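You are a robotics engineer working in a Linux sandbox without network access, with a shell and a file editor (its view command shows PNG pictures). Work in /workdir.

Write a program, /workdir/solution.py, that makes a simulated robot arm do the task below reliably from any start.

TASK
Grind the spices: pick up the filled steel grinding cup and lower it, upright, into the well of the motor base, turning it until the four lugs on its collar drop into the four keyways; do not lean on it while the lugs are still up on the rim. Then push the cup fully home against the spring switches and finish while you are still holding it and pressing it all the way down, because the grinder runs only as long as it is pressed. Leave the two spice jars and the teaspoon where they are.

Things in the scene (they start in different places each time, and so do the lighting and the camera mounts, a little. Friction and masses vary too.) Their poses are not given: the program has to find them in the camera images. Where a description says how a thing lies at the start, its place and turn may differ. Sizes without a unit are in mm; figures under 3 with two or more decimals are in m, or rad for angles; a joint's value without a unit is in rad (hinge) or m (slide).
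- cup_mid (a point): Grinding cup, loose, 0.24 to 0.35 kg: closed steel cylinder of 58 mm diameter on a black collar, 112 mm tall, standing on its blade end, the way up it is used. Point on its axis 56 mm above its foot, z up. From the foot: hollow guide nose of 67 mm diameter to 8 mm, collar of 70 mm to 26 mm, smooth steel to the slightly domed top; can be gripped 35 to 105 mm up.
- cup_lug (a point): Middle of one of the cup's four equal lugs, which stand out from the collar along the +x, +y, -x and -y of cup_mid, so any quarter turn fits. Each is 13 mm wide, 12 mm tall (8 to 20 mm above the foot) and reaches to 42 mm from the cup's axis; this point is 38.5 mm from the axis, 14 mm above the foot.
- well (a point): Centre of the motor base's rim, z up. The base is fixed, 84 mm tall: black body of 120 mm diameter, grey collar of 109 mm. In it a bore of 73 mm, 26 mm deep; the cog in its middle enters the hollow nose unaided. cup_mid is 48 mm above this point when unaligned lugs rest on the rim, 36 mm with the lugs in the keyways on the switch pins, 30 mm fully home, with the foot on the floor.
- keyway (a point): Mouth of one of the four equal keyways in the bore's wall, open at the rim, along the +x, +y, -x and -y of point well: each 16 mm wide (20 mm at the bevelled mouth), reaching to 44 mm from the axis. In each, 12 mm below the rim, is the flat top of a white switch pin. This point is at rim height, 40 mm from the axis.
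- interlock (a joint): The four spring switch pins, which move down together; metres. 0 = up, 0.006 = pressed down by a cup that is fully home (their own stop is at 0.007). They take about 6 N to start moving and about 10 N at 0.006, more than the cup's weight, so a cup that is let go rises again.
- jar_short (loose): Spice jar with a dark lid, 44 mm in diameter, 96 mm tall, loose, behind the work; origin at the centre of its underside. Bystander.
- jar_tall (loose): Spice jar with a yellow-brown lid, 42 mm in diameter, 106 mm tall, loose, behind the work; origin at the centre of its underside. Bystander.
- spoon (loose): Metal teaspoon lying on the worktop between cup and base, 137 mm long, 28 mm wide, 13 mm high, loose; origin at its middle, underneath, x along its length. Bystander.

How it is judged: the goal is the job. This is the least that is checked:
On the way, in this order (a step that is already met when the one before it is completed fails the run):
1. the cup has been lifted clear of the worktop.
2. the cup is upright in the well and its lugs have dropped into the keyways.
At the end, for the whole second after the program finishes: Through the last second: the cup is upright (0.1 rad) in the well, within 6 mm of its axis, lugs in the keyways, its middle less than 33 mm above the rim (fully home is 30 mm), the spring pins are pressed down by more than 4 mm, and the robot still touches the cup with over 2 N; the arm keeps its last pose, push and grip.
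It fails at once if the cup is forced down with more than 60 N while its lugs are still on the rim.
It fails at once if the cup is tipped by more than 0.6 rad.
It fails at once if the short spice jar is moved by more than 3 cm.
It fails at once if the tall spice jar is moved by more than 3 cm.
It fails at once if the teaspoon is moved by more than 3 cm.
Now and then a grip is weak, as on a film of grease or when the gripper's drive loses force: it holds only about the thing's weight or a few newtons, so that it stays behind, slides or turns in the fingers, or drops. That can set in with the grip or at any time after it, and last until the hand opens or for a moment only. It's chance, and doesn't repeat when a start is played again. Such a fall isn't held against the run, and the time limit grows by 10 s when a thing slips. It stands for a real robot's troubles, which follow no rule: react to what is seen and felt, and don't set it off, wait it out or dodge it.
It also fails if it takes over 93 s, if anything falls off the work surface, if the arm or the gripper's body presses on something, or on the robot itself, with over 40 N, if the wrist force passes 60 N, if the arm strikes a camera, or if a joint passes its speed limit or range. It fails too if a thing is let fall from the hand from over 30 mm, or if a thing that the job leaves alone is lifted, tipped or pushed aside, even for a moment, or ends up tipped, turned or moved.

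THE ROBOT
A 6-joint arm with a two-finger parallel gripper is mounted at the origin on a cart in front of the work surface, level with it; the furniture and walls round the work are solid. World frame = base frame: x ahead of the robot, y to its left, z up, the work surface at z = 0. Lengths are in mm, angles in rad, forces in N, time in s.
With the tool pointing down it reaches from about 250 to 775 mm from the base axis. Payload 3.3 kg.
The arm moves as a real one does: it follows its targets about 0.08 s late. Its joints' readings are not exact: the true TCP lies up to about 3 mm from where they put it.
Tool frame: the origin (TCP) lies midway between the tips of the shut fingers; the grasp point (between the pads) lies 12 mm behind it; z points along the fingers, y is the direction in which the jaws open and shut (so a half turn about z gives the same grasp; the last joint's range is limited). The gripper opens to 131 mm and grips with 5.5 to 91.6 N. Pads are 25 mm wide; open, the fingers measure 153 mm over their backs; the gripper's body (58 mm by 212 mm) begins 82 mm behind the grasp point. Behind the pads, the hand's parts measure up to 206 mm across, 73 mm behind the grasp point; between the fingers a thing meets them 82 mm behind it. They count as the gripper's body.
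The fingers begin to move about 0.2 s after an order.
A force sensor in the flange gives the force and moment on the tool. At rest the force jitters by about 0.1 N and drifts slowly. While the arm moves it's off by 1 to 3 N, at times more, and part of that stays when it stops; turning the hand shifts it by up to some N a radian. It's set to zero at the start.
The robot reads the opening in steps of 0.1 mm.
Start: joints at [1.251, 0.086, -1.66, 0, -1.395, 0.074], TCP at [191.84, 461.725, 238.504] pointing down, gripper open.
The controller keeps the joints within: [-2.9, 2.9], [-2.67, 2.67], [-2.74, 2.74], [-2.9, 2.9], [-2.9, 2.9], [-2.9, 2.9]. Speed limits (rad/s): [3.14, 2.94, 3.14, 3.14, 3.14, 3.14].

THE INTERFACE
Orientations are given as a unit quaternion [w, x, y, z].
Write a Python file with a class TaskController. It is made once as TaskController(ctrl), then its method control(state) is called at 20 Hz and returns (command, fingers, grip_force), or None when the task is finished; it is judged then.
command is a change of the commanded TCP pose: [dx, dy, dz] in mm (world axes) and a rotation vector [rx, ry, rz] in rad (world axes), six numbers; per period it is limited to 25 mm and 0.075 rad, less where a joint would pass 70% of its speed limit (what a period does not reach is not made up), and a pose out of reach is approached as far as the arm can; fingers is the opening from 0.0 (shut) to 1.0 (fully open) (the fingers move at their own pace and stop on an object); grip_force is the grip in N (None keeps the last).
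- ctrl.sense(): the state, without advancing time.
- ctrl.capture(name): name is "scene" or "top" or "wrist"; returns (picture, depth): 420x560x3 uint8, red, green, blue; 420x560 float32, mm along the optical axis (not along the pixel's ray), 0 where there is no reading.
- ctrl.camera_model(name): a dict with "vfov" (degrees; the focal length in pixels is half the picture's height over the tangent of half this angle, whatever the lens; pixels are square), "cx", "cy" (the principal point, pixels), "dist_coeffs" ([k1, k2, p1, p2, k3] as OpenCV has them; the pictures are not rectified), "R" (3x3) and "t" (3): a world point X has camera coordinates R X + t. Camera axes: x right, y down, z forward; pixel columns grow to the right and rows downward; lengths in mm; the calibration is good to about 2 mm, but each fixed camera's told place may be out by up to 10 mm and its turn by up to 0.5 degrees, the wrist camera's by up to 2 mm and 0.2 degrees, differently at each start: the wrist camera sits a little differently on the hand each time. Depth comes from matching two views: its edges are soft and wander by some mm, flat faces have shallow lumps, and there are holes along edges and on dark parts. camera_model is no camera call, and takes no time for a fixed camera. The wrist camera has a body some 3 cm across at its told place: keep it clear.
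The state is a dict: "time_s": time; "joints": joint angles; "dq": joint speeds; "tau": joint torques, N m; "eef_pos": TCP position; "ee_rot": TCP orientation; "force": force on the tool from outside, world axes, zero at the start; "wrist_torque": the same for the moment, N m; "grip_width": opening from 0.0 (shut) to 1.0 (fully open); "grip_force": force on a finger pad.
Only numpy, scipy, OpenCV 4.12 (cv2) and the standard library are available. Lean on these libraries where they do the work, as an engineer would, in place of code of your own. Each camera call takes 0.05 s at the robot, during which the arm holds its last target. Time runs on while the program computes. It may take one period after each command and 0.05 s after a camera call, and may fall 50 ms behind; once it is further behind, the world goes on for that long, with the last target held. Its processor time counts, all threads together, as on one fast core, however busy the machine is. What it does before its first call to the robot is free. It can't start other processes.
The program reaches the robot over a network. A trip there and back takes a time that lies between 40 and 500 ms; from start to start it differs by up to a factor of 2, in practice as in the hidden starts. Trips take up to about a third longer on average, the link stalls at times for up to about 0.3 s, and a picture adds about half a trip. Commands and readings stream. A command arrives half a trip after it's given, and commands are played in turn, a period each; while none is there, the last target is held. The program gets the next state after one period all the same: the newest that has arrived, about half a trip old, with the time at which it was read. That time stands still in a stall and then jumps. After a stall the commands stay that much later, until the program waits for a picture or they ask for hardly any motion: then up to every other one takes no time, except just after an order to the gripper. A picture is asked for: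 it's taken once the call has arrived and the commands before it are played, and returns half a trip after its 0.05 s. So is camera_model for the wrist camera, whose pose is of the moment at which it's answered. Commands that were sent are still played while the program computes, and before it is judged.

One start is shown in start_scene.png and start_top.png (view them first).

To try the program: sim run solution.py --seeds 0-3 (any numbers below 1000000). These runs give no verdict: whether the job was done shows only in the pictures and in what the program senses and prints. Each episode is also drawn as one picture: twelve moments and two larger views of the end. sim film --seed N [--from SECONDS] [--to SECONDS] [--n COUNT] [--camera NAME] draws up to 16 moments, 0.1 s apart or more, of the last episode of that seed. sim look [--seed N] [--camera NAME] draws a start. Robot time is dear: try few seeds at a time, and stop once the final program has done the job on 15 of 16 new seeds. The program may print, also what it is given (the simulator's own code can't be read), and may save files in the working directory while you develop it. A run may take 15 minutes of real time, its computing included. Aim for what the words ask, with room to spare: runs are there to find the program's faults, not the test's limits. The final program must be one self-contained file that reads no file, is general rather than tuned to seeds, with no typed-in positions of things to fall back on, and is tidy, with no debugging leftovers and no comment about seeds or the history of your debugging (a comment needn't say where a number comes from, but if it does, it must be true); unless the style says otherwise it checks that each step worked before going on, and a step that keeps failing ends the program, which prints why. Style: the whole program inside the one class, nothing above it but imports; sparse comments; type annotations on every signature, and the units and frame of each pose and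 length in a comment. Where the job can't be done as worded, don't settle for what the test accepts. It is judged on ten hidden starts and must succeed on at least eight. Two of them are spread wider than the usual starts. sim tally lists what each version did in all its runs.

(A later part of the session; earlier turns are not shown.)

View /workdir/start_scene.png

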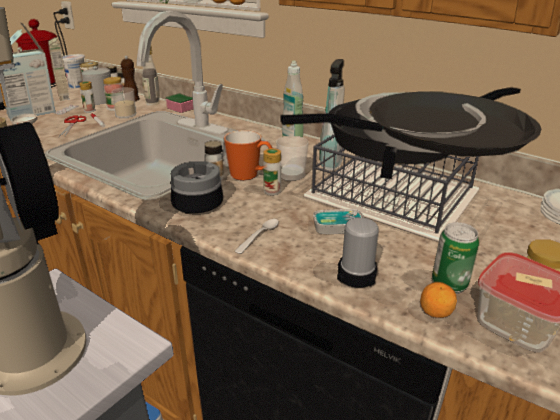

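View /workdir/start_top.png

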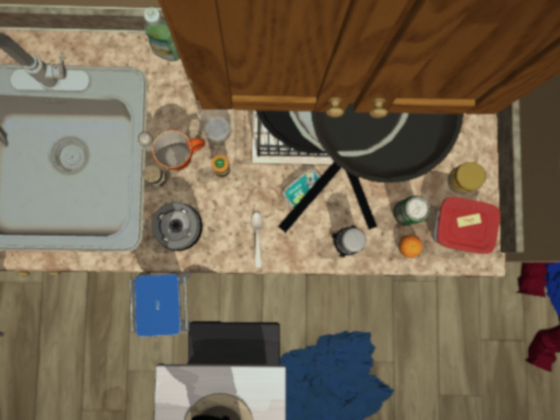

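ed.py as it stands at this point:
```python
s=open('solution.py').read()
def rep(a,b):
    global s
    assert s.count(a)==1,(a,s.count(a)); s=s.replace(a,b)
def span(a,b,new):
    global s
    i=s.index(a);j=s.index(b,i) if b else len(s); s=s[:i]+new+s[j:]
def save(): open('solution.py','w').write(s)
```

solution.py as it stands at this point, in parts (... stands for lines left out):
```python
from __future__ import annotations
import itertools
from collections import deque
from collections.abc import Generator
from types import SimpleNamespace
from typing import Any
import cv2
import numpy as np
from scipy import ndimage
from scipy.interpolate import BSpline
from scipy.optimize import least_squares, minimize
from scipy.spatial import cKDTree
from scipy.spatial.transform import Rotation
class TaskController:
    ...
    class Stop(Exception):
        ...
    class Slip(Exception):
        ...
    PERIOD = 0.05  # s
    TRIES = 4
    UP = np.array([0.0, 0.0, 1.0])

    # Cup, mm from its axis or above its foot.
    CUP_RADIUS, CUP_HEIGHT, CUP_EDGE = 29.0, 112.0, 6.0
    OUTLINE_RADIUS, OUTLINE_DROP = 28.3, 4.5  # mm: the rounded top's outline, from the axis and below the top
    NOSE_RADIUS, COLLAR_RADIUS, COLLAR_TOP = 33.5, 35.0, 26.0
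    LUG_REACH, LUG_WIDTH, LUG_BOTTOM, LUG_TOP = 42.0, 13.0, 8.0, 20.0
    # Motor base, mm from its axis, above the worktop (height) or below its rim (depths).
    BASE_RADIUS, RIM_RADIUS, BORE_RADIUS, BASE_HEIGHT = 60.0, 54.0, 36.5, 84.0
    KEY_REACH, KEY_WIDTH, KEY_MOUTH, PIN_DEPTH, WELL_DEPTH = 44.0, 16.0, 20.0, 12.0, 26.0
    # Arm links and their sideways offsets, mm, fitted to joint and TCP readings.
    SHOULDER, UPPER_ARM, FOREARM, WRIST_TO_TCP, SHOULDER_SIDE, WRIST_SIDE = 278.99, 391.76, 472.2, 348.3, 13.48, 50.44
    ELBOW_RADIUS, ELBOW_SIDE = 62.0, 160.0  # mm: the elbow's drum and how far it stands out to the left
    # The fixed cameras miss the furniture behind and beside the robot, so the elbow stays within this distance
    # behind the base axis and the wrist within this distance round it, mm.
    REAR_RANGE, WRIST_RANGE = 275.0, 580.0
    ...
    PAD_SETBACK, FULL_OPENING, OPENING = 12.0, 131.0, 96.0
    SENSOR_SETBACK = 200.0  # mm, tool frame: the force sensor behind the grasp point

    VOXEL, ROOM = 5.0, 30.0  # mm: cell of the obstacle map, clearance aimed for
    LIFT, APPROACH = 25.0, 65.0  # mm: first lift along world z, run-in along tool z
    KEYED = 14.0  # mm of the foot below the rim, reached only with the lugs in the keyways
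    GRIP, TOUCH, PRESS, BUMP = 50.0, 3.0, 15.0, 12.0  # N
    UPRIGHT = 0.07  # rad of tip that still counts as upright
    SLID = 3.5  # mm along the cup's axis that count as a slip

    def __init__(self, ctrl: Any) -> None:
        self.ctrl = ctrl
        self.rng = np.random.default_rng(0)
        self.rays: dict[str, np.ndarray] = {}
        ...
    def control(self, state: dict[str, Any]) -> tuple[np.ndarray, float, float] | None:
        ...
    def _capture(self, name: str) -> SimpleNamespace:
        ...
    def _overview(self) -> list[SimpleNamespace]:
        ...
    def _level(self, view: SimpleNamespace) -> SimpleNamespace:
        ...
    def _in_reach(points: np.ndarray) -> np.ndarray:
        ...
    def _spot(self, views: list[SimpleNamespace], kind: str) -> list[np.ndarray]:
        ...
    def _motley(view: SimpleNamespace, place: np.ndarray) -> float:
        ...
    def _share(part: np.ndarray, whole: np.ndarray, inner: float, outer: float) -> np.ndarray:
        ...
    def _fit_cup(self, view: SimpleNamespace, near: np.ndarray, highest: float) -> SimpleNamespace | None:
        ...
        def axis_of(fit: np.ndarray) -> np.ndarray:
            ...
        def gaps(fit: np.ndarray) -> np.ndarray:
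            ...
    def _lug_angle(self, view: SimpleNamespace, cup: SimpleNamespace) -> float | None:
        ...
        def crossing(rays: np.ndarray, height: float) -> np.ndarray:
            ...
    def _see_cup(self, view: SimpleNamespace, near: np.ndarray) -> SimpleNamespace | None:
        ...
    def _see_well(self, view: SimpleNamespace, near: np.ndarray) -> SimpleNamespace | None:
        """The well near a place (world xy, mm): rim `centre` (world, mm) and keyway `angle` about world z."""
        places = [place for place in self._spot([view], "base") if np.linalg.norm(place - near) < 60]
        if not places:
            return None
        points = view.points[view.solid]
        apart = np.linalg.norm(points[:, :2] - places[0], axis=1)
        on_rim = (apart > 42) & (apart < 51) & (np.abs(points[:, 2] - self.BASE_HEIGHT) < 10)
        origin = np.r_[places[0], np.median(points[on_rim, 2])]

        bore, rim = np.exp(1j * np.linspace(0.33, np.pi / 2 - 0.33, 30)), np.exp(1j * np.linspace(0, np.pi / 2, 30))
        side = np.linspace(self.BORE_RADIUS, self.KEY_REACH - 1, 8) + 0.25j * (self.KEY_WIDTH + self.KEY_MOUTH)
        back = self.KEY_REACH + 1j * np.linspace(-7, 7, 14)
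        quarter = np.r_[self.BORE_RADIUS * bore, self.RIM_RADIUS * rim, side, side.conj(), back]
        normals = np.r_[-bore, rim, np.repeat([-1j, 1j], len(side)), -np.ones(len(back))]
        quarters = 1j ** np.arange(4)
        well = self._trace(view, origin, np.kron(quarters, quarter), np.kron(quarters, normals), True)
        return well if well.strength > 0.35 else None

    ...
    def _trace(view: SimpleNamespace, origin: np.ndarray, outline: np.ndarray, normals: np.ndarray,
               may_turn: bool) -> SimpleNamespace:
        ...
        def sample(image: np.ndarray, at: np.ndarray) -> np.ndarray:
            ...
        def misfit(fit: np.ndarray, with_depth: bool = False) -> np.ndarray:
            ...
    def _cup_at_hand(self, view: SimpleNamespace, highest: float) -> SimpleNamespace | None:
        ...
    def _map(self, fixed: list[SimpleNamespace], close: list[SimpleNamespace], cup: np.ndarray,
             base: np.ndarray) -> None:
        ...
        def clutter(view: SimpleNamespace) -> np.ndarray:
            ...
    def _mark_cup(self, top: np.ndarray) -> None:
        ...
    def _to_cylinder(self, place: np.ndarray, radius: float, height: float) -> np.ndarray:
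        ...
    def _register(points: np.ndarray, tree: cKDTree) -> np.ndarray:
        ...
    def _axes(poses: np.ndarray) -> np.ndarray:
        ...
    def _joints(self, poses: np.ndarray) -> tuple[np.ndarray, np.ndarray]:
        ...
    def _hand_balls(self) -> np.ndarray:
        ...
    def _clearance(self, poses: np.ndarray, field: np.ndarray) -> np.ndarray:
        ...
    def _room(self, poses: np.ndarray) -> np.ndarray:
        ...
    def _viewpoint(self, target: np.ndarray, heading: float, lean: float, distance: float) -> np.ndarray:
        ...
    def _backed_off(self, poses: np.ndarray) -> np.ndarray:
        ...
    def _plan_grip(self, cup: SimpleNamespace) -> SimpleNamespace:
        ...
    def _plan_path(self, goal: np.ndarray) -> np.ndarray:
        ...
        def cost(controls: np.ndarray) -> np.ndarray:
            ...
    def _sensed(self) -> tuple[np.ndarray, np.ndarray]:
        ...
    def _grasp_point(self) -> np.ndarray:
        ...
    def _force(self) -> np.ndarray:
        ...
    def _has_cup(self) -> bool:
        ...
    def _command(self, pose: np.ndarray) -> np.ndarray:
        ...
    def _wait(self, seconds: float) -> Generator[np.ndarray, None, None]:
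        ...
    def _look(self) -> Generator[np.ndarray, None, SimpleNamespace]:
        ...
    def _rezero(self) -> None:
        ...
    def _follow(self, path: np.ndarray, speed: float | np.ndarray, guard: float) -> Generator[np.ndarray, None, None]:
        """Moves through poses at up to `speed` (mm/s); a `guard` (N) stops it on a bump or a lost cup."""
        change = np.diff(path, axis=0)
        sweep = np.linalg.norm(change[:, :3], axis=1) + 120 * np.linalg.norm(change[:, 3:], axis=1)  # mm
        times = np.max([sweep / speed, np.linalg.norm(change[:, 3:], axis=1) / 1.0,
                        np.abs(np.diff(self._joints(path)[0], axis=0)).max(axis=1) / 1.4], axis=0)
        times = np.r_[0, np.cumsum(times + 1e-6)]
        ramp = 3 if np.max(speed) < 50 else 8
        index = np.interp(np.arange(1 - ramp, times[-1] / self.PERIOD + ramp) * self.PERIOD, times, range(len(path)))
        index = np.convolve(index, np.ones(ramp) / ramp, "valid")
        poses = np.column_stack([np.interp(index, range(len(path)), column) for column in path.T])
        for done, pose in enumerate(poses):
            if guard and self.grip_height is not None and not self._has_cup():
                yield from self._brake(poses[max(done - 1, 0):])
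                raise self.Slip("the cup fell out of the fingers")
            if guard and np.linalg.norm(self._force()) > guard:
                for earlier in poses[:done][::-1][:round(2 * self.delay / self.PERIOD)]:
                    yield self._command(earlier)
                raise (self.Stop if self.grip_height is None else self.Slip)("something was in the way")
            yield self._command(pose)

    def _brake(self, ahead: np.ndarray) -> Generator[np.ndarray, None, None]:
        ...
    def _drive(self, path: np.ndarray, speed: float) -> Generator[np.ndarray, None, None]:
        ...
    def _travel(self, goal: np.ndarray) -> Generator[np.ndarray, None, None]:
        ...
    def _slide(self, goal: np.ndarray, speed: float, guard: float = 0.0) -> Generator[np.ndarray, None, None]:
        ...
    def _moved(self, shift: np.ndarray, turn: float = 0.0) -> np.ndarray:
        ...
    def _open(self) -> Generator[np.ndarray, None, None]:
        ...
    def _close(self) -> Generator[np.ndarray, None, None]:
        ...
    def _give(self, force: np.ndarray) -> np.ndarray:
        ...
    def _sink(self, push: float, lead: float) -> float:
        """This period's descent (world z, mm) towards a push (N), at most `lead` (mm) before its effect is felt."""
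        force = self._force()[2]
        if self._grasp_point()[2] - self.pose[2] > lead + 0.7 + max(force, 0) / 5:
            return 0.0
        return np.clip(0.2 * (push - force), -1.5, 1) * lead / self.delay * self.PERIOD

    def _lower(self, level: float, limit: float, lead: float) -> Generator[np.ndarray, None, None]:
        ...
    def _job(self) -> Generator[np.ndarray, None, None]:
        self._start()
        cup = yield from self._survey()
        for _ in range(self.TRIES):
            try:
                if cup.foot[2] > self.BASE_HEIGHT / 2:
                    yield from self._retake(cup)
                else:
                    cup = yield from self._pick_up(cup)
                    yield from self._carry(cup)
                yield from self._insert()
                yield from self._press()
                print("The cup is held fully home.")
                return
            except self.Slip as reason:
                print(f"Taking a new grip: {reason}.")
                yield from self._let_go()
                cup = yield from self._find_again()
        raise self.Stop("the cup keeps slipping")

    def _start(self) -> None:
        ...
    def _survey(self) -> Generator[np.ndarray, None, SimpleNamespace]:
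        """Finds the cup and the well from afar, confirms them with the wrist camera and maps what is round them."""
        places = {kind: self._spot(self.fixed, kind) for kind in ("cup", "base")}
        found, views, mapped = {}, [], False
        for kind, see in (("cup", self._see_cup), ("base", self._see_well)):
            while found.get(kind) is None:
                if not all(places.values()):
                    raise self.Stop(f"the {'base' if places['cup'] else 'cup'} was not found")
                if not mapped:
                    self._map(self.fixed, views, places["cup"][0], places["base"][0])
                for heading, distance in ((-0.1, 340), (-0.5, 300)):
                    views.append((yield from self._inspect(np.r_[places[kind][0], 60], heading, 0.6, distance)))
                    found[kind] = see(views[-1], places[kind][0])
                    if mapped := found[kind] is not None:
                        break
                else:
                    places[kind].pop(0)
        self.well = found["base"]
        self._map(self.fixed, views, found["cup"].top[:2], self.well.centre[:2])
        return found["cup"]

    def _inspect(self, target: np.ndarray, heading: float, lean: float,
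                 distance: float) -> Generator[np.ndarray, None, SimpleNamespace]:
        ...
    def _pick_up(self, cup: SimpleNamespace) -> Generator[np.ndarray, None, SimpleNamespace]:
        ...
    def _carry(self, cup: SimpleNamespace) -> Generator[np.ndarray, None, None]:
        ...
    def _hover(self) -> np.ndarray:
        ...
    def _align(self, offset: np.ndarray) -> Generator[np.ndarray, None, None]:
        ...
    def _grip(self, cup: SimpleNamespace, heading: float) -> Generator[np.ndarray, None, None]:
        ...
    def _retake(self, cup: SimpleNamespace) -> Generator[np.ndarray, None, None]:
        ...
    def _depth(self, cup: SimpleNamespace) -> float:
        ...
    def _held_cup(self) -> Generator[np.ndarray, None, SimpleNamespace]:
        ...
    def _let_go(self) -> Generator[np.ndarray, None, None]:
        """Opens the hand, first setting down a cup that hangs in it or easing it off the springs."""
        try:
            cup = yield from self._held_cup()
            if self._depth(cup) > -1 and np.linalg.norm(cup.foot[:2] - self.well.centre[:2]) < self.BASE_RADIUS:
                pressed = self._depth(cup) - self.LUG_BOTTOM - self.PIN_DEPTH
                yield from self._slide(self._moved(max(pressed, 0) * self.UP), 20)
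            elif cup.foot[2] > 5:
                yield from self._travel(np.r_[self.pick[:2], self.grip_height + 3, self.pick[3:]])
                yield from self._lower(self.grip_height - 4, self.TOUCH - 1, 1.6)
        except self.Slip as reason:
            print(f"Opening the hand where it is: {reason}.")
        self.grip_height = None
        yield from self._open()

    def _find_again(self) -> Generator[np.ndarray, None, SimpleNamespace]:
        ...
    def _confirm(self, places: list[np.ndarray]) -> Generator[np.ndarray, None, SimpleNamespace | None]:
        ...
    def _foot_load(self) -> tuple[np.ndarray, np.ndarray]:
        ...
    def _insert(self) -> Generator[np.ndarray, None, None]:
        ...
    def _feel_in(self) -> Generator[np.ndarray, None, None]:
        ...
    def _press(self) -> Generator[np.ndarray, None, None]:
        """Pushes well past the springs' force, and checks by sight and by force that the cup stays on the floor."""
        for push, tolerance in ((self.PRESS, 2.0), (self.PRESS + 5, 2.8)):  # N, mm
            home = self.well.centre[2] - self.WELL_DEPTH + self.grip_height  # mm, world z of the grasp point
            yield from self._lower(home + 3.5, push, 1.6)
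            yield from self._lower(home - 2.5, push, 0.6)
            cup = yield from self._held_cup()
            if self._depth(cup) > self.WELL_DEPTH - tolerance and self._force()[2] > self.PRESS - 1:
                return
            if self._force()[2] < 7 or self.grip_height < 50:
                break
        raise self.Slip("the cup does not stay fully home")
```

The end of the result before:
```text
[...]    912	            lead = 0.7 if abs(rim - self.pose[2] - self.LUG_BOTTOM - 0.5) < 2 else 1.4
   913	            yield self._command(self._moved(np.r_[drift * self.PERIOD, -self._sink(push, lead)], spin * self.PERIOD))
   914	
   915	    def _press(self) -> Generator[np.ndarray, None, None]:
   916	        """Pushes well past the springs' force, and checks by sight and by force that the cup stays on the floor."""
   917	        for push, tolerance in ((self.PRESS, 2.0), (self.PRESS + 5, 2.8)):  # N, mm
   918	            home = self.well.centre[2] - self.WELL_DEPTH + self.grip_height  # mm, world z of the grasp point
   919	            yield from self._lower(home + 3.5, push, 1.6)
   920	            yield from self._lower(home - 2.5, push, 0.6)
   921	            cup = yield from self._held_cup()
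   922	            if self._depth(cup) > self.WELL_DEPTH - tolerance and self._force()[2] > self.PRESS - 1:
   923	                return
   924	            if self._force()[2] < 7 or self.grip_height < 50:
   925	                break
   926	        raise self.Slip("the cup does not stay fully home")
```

```bash
cd /workdir; python3 - <<'E'
from ed import *
rep("""            print(f"Opening the hand where it is: {reason}.")
""","""            if self._has_cup():
                raise self.Stop(f"the cup cannot be set down, as {reason}") from reason
""")
rep("""        if self._grasp_point()[2] - self.pose[2] > lead + 0.7 + max(force, 0) / 5:
            return 0.0
        return np.clip(0.2 * (push - force), -1.5, 1) *""","""        lagging = self._grasp_point()[2] - self.pose[2] > lead + 0.7 + max(force, 0) / 5
        return np.clip(0.2 * (push - force), -1.5, 0 if lagging else 1) *""")
rep("""                print("The cup is held fully home.")
""","")
rep("""self.PRESS - 1:
""","""self.PRESS - 1:
                print(f"Holding the cup home: foot {self._depth(cup):.1f} mm down, push {self._force()[2]:.0f} N.")
""")
rep('self.Stop("the cup keeps slipping")','self.Stop(f"the cup is still not home after {self.TRIES} grips")')
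rep("found, views, mapped = {}, [], False","found, views = {}, []")
rep("""                if not mapped:
    ""","")
rep("if mapped := found[kind] is not None:","if found[kind] is not None:")
rep("""        times = np.max([sweep / speed, np.linalg.norm(change[:, 3:], axis=1) / 1.0,
                        np.abs(np.diff(self._joints(path)[0], axis=0)).max(axis=1) / 1.4], axis=0)""",
"""        times = np.max([sweep / speed, np.linalg.norm(change[:, 3:], axis=1) / self.HAND_RATE,
                        np.abs(np.diff(self._joints(path)[0], axis=0)).max(axis=1) / self.JOINT_RATE], axis=0)""")
rep("    UPRIGHT = 0.07","    HAND_RATE, JOINT_RATE = 1.0, 1.4  # rad/s\n    UPRIGHT = 0.07")
rep("        bore, rim = np.exp","        # A quarter of the rim's outline as x + iy, mm in the well's frame.\n        bore, rim = np.exp")
rep("    BASE_RADIUS, RIM_RADIUS, BORE_RADIUS, BASE_HEIGHT = 60.0, 54.0, 36.5, 84.0\n","    BASE_RADIUS, RIM_RADIUS, BORE_RADIUS, BASE_HEIGHT = 60.0, 54.0, 36.5, 84.0  # the rim as its edge shows\n")
save()
E
awk 'length>120{print FNR}' solution.py; sim run solution.py --seeds 10,100-102
```

```text
seed 10: ran (61.02 s, 1.68 s of it while the program computed)
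  peaks (forces smoothed over 0.04 s; joint_speed as a share of its limit): {'wrist_N': 17.08, 'joint_speed': 0.45}
  printed:
    Something hangs low over the well: going in by touch.
    Holding the cup home: foot 26.5 mm down, push 19 N.
seed 100: ran (54.48 s, 1.82 s of it while the program computed)
  peaks (forces smoothed over 0.04 s; joint_speed as a share of its limit): {'wrist_N': 17.98, 'joint_speed': 0.49}
  printed:
    Holding the cup home: foot 26.8 mm down, push 20 N.
seed 101: ran (47.38 s, 1.88 s of it while the program computed)
  peaks (forces smoothed over 0.04 s; joint_speed as a share of its limit): {'wrist_N': 20.73, 'joint_speed': 0.47}
  printed:
    Holding the cup home: foot 25.4 mm down, push 21 N.
seed 102: ran (56.43 s, 2.0 s of it while the program computed)
  peaks (forces smoothed over 0.04 s; joint_speed as a share of its limit): {'wrist_N': 22.12, 'joint_speed': 0.46}
  printed:
    Holding the cup home: foot 26.9 mm down, push 22 N.
seed 10 drawn, picture: /workdir/pics/film_35_10.png
seed 100 drawn, picture: /workdir/pics/film_35_100.png
seed 101 drawn, picture: /workdir/pics/film_35_101.png
seed 102 drawn, picture: /workdir/pics/film_35_102.png
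4 run
```

```bash
cd /workdir; sim film --seed 10 --from 29 --to 50 --n 6 --camera wrist; cat > ends.py <<'E'
import cv2,numpy as np,glob,sys,os
r=[]
for s in sys.argv[1:]:
    f=cv2.imread(max(glob.glob(f'pics/film_*_{s}.png'),key=os.path.getmtime))
    z=lambda a:cv2.resize(a[55:185,75:260],(484,340),interpolation=2)
    t=np.hstack([z(f[:225,:300]),z(f[450:675,900:]),cv2.resize(f[790:1020,740:1100],(532,340),interpolation=2)]);cv2.putText(t,s,(5,25),0,.9,(0,0,255),2);r.append(t)
cv2.imwrite('m.png',np.vstack(r))
E
python3 ends.py 10 100 101 102; cp $(ls -t pics/part_* | head -1) m2.png
```

View /workdir/m.png

View /workdir/m2.png

```text
picture: /workdir/pics/part_1_10.png
```

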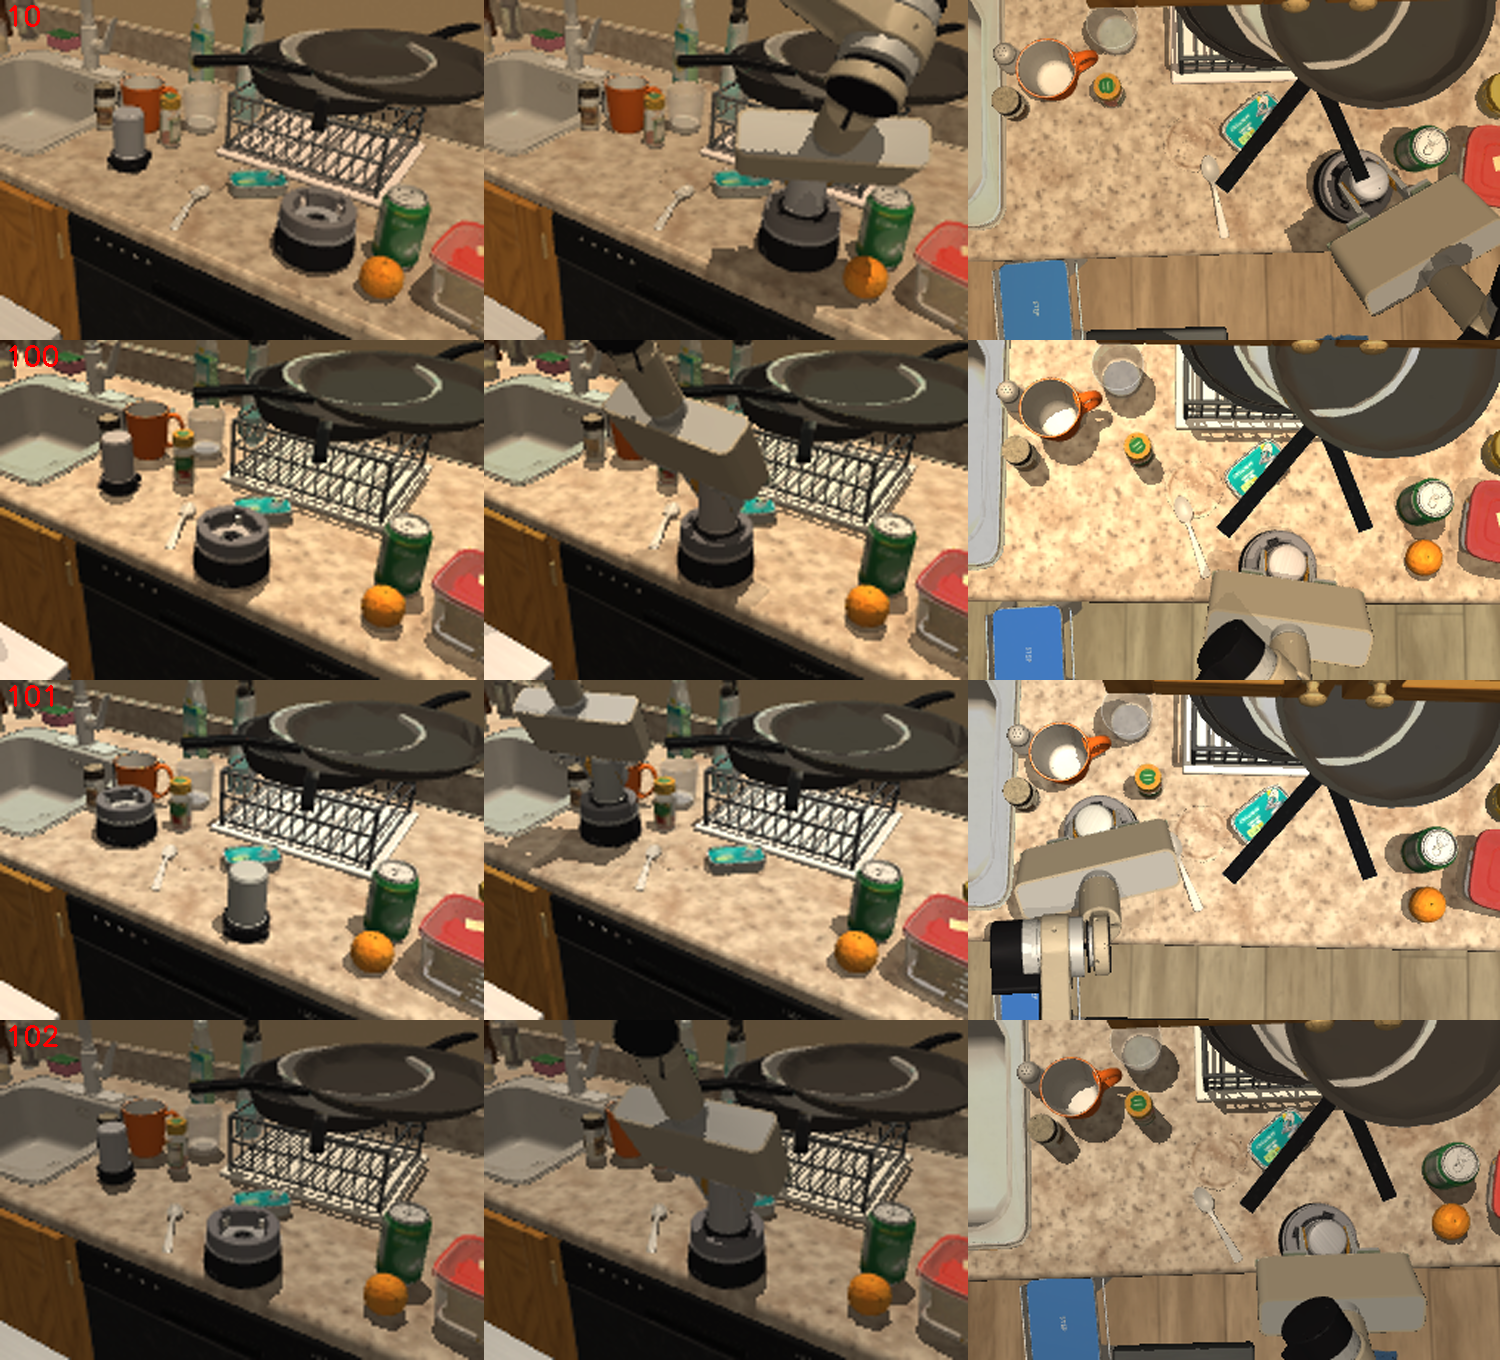

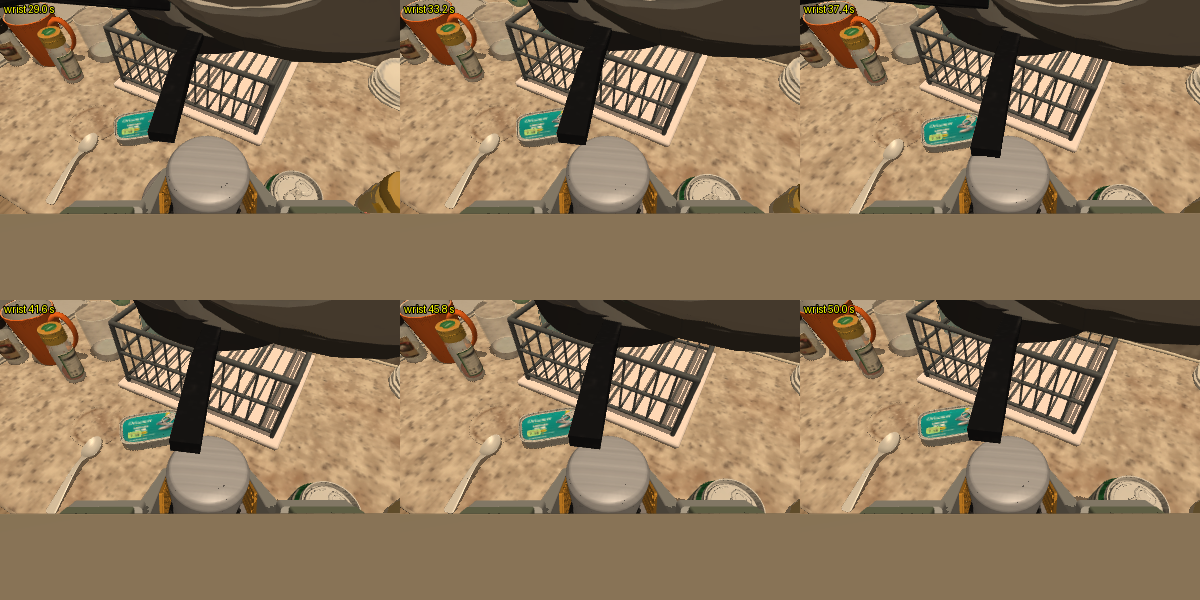

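```bash
cd /workdir; sim run solution.py --seeds 103-106 | grep -v drawn; python3 ends.py 103 104 105 106
```

View /workdir/m.png

```text
seed 103: ran (53.88 s, 1.72 s of it while the program computed)
  peaks (forces smoothed over 0.04 s; joint_speed as a share of its limit): {'wrist_N': 18.27, 'joint_speed': 0.5}
  printed:
    Holding the cup home: foot 26.4 mm down, push 19 N.
seed 104: ran (44.91 s, 1.57 s of it while the program computed)
  peaks (forces smoothed over 0.04 s; joint_speed as a share of its limit): {'wrist_N': 17.04, 'joint_speed': 0.47}
  printed:
    Holding the cup home: foot 26.0 mm down, push 19 N.
seed 105: ran (62.18 s, 1.61 s of it while the program computed)
  peaks (forces smoothed over 0.04 s; joint_speed as a share of its limit): {'wrist_N': 5.44, 'joint_speed': 0.52}
  printed:
    Something hangs low over the well: going in by touch.
    Taking a new grip: the cup is not between the fingers.
    Stopped: the cup cannot be set down, as the cup is not between the fingers.
seed 106: ran (54.83 s, 1.8 s of it while the program computed)
  peaks (forces smoothed over 0.04 s; joint_speed as a share of its limit): {'wrist_N': 22.11, 'joint_speed': 0.5}
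  printed:
    Holding the cup home: foot 26.0 mm down, push 22 N.
4 run
```

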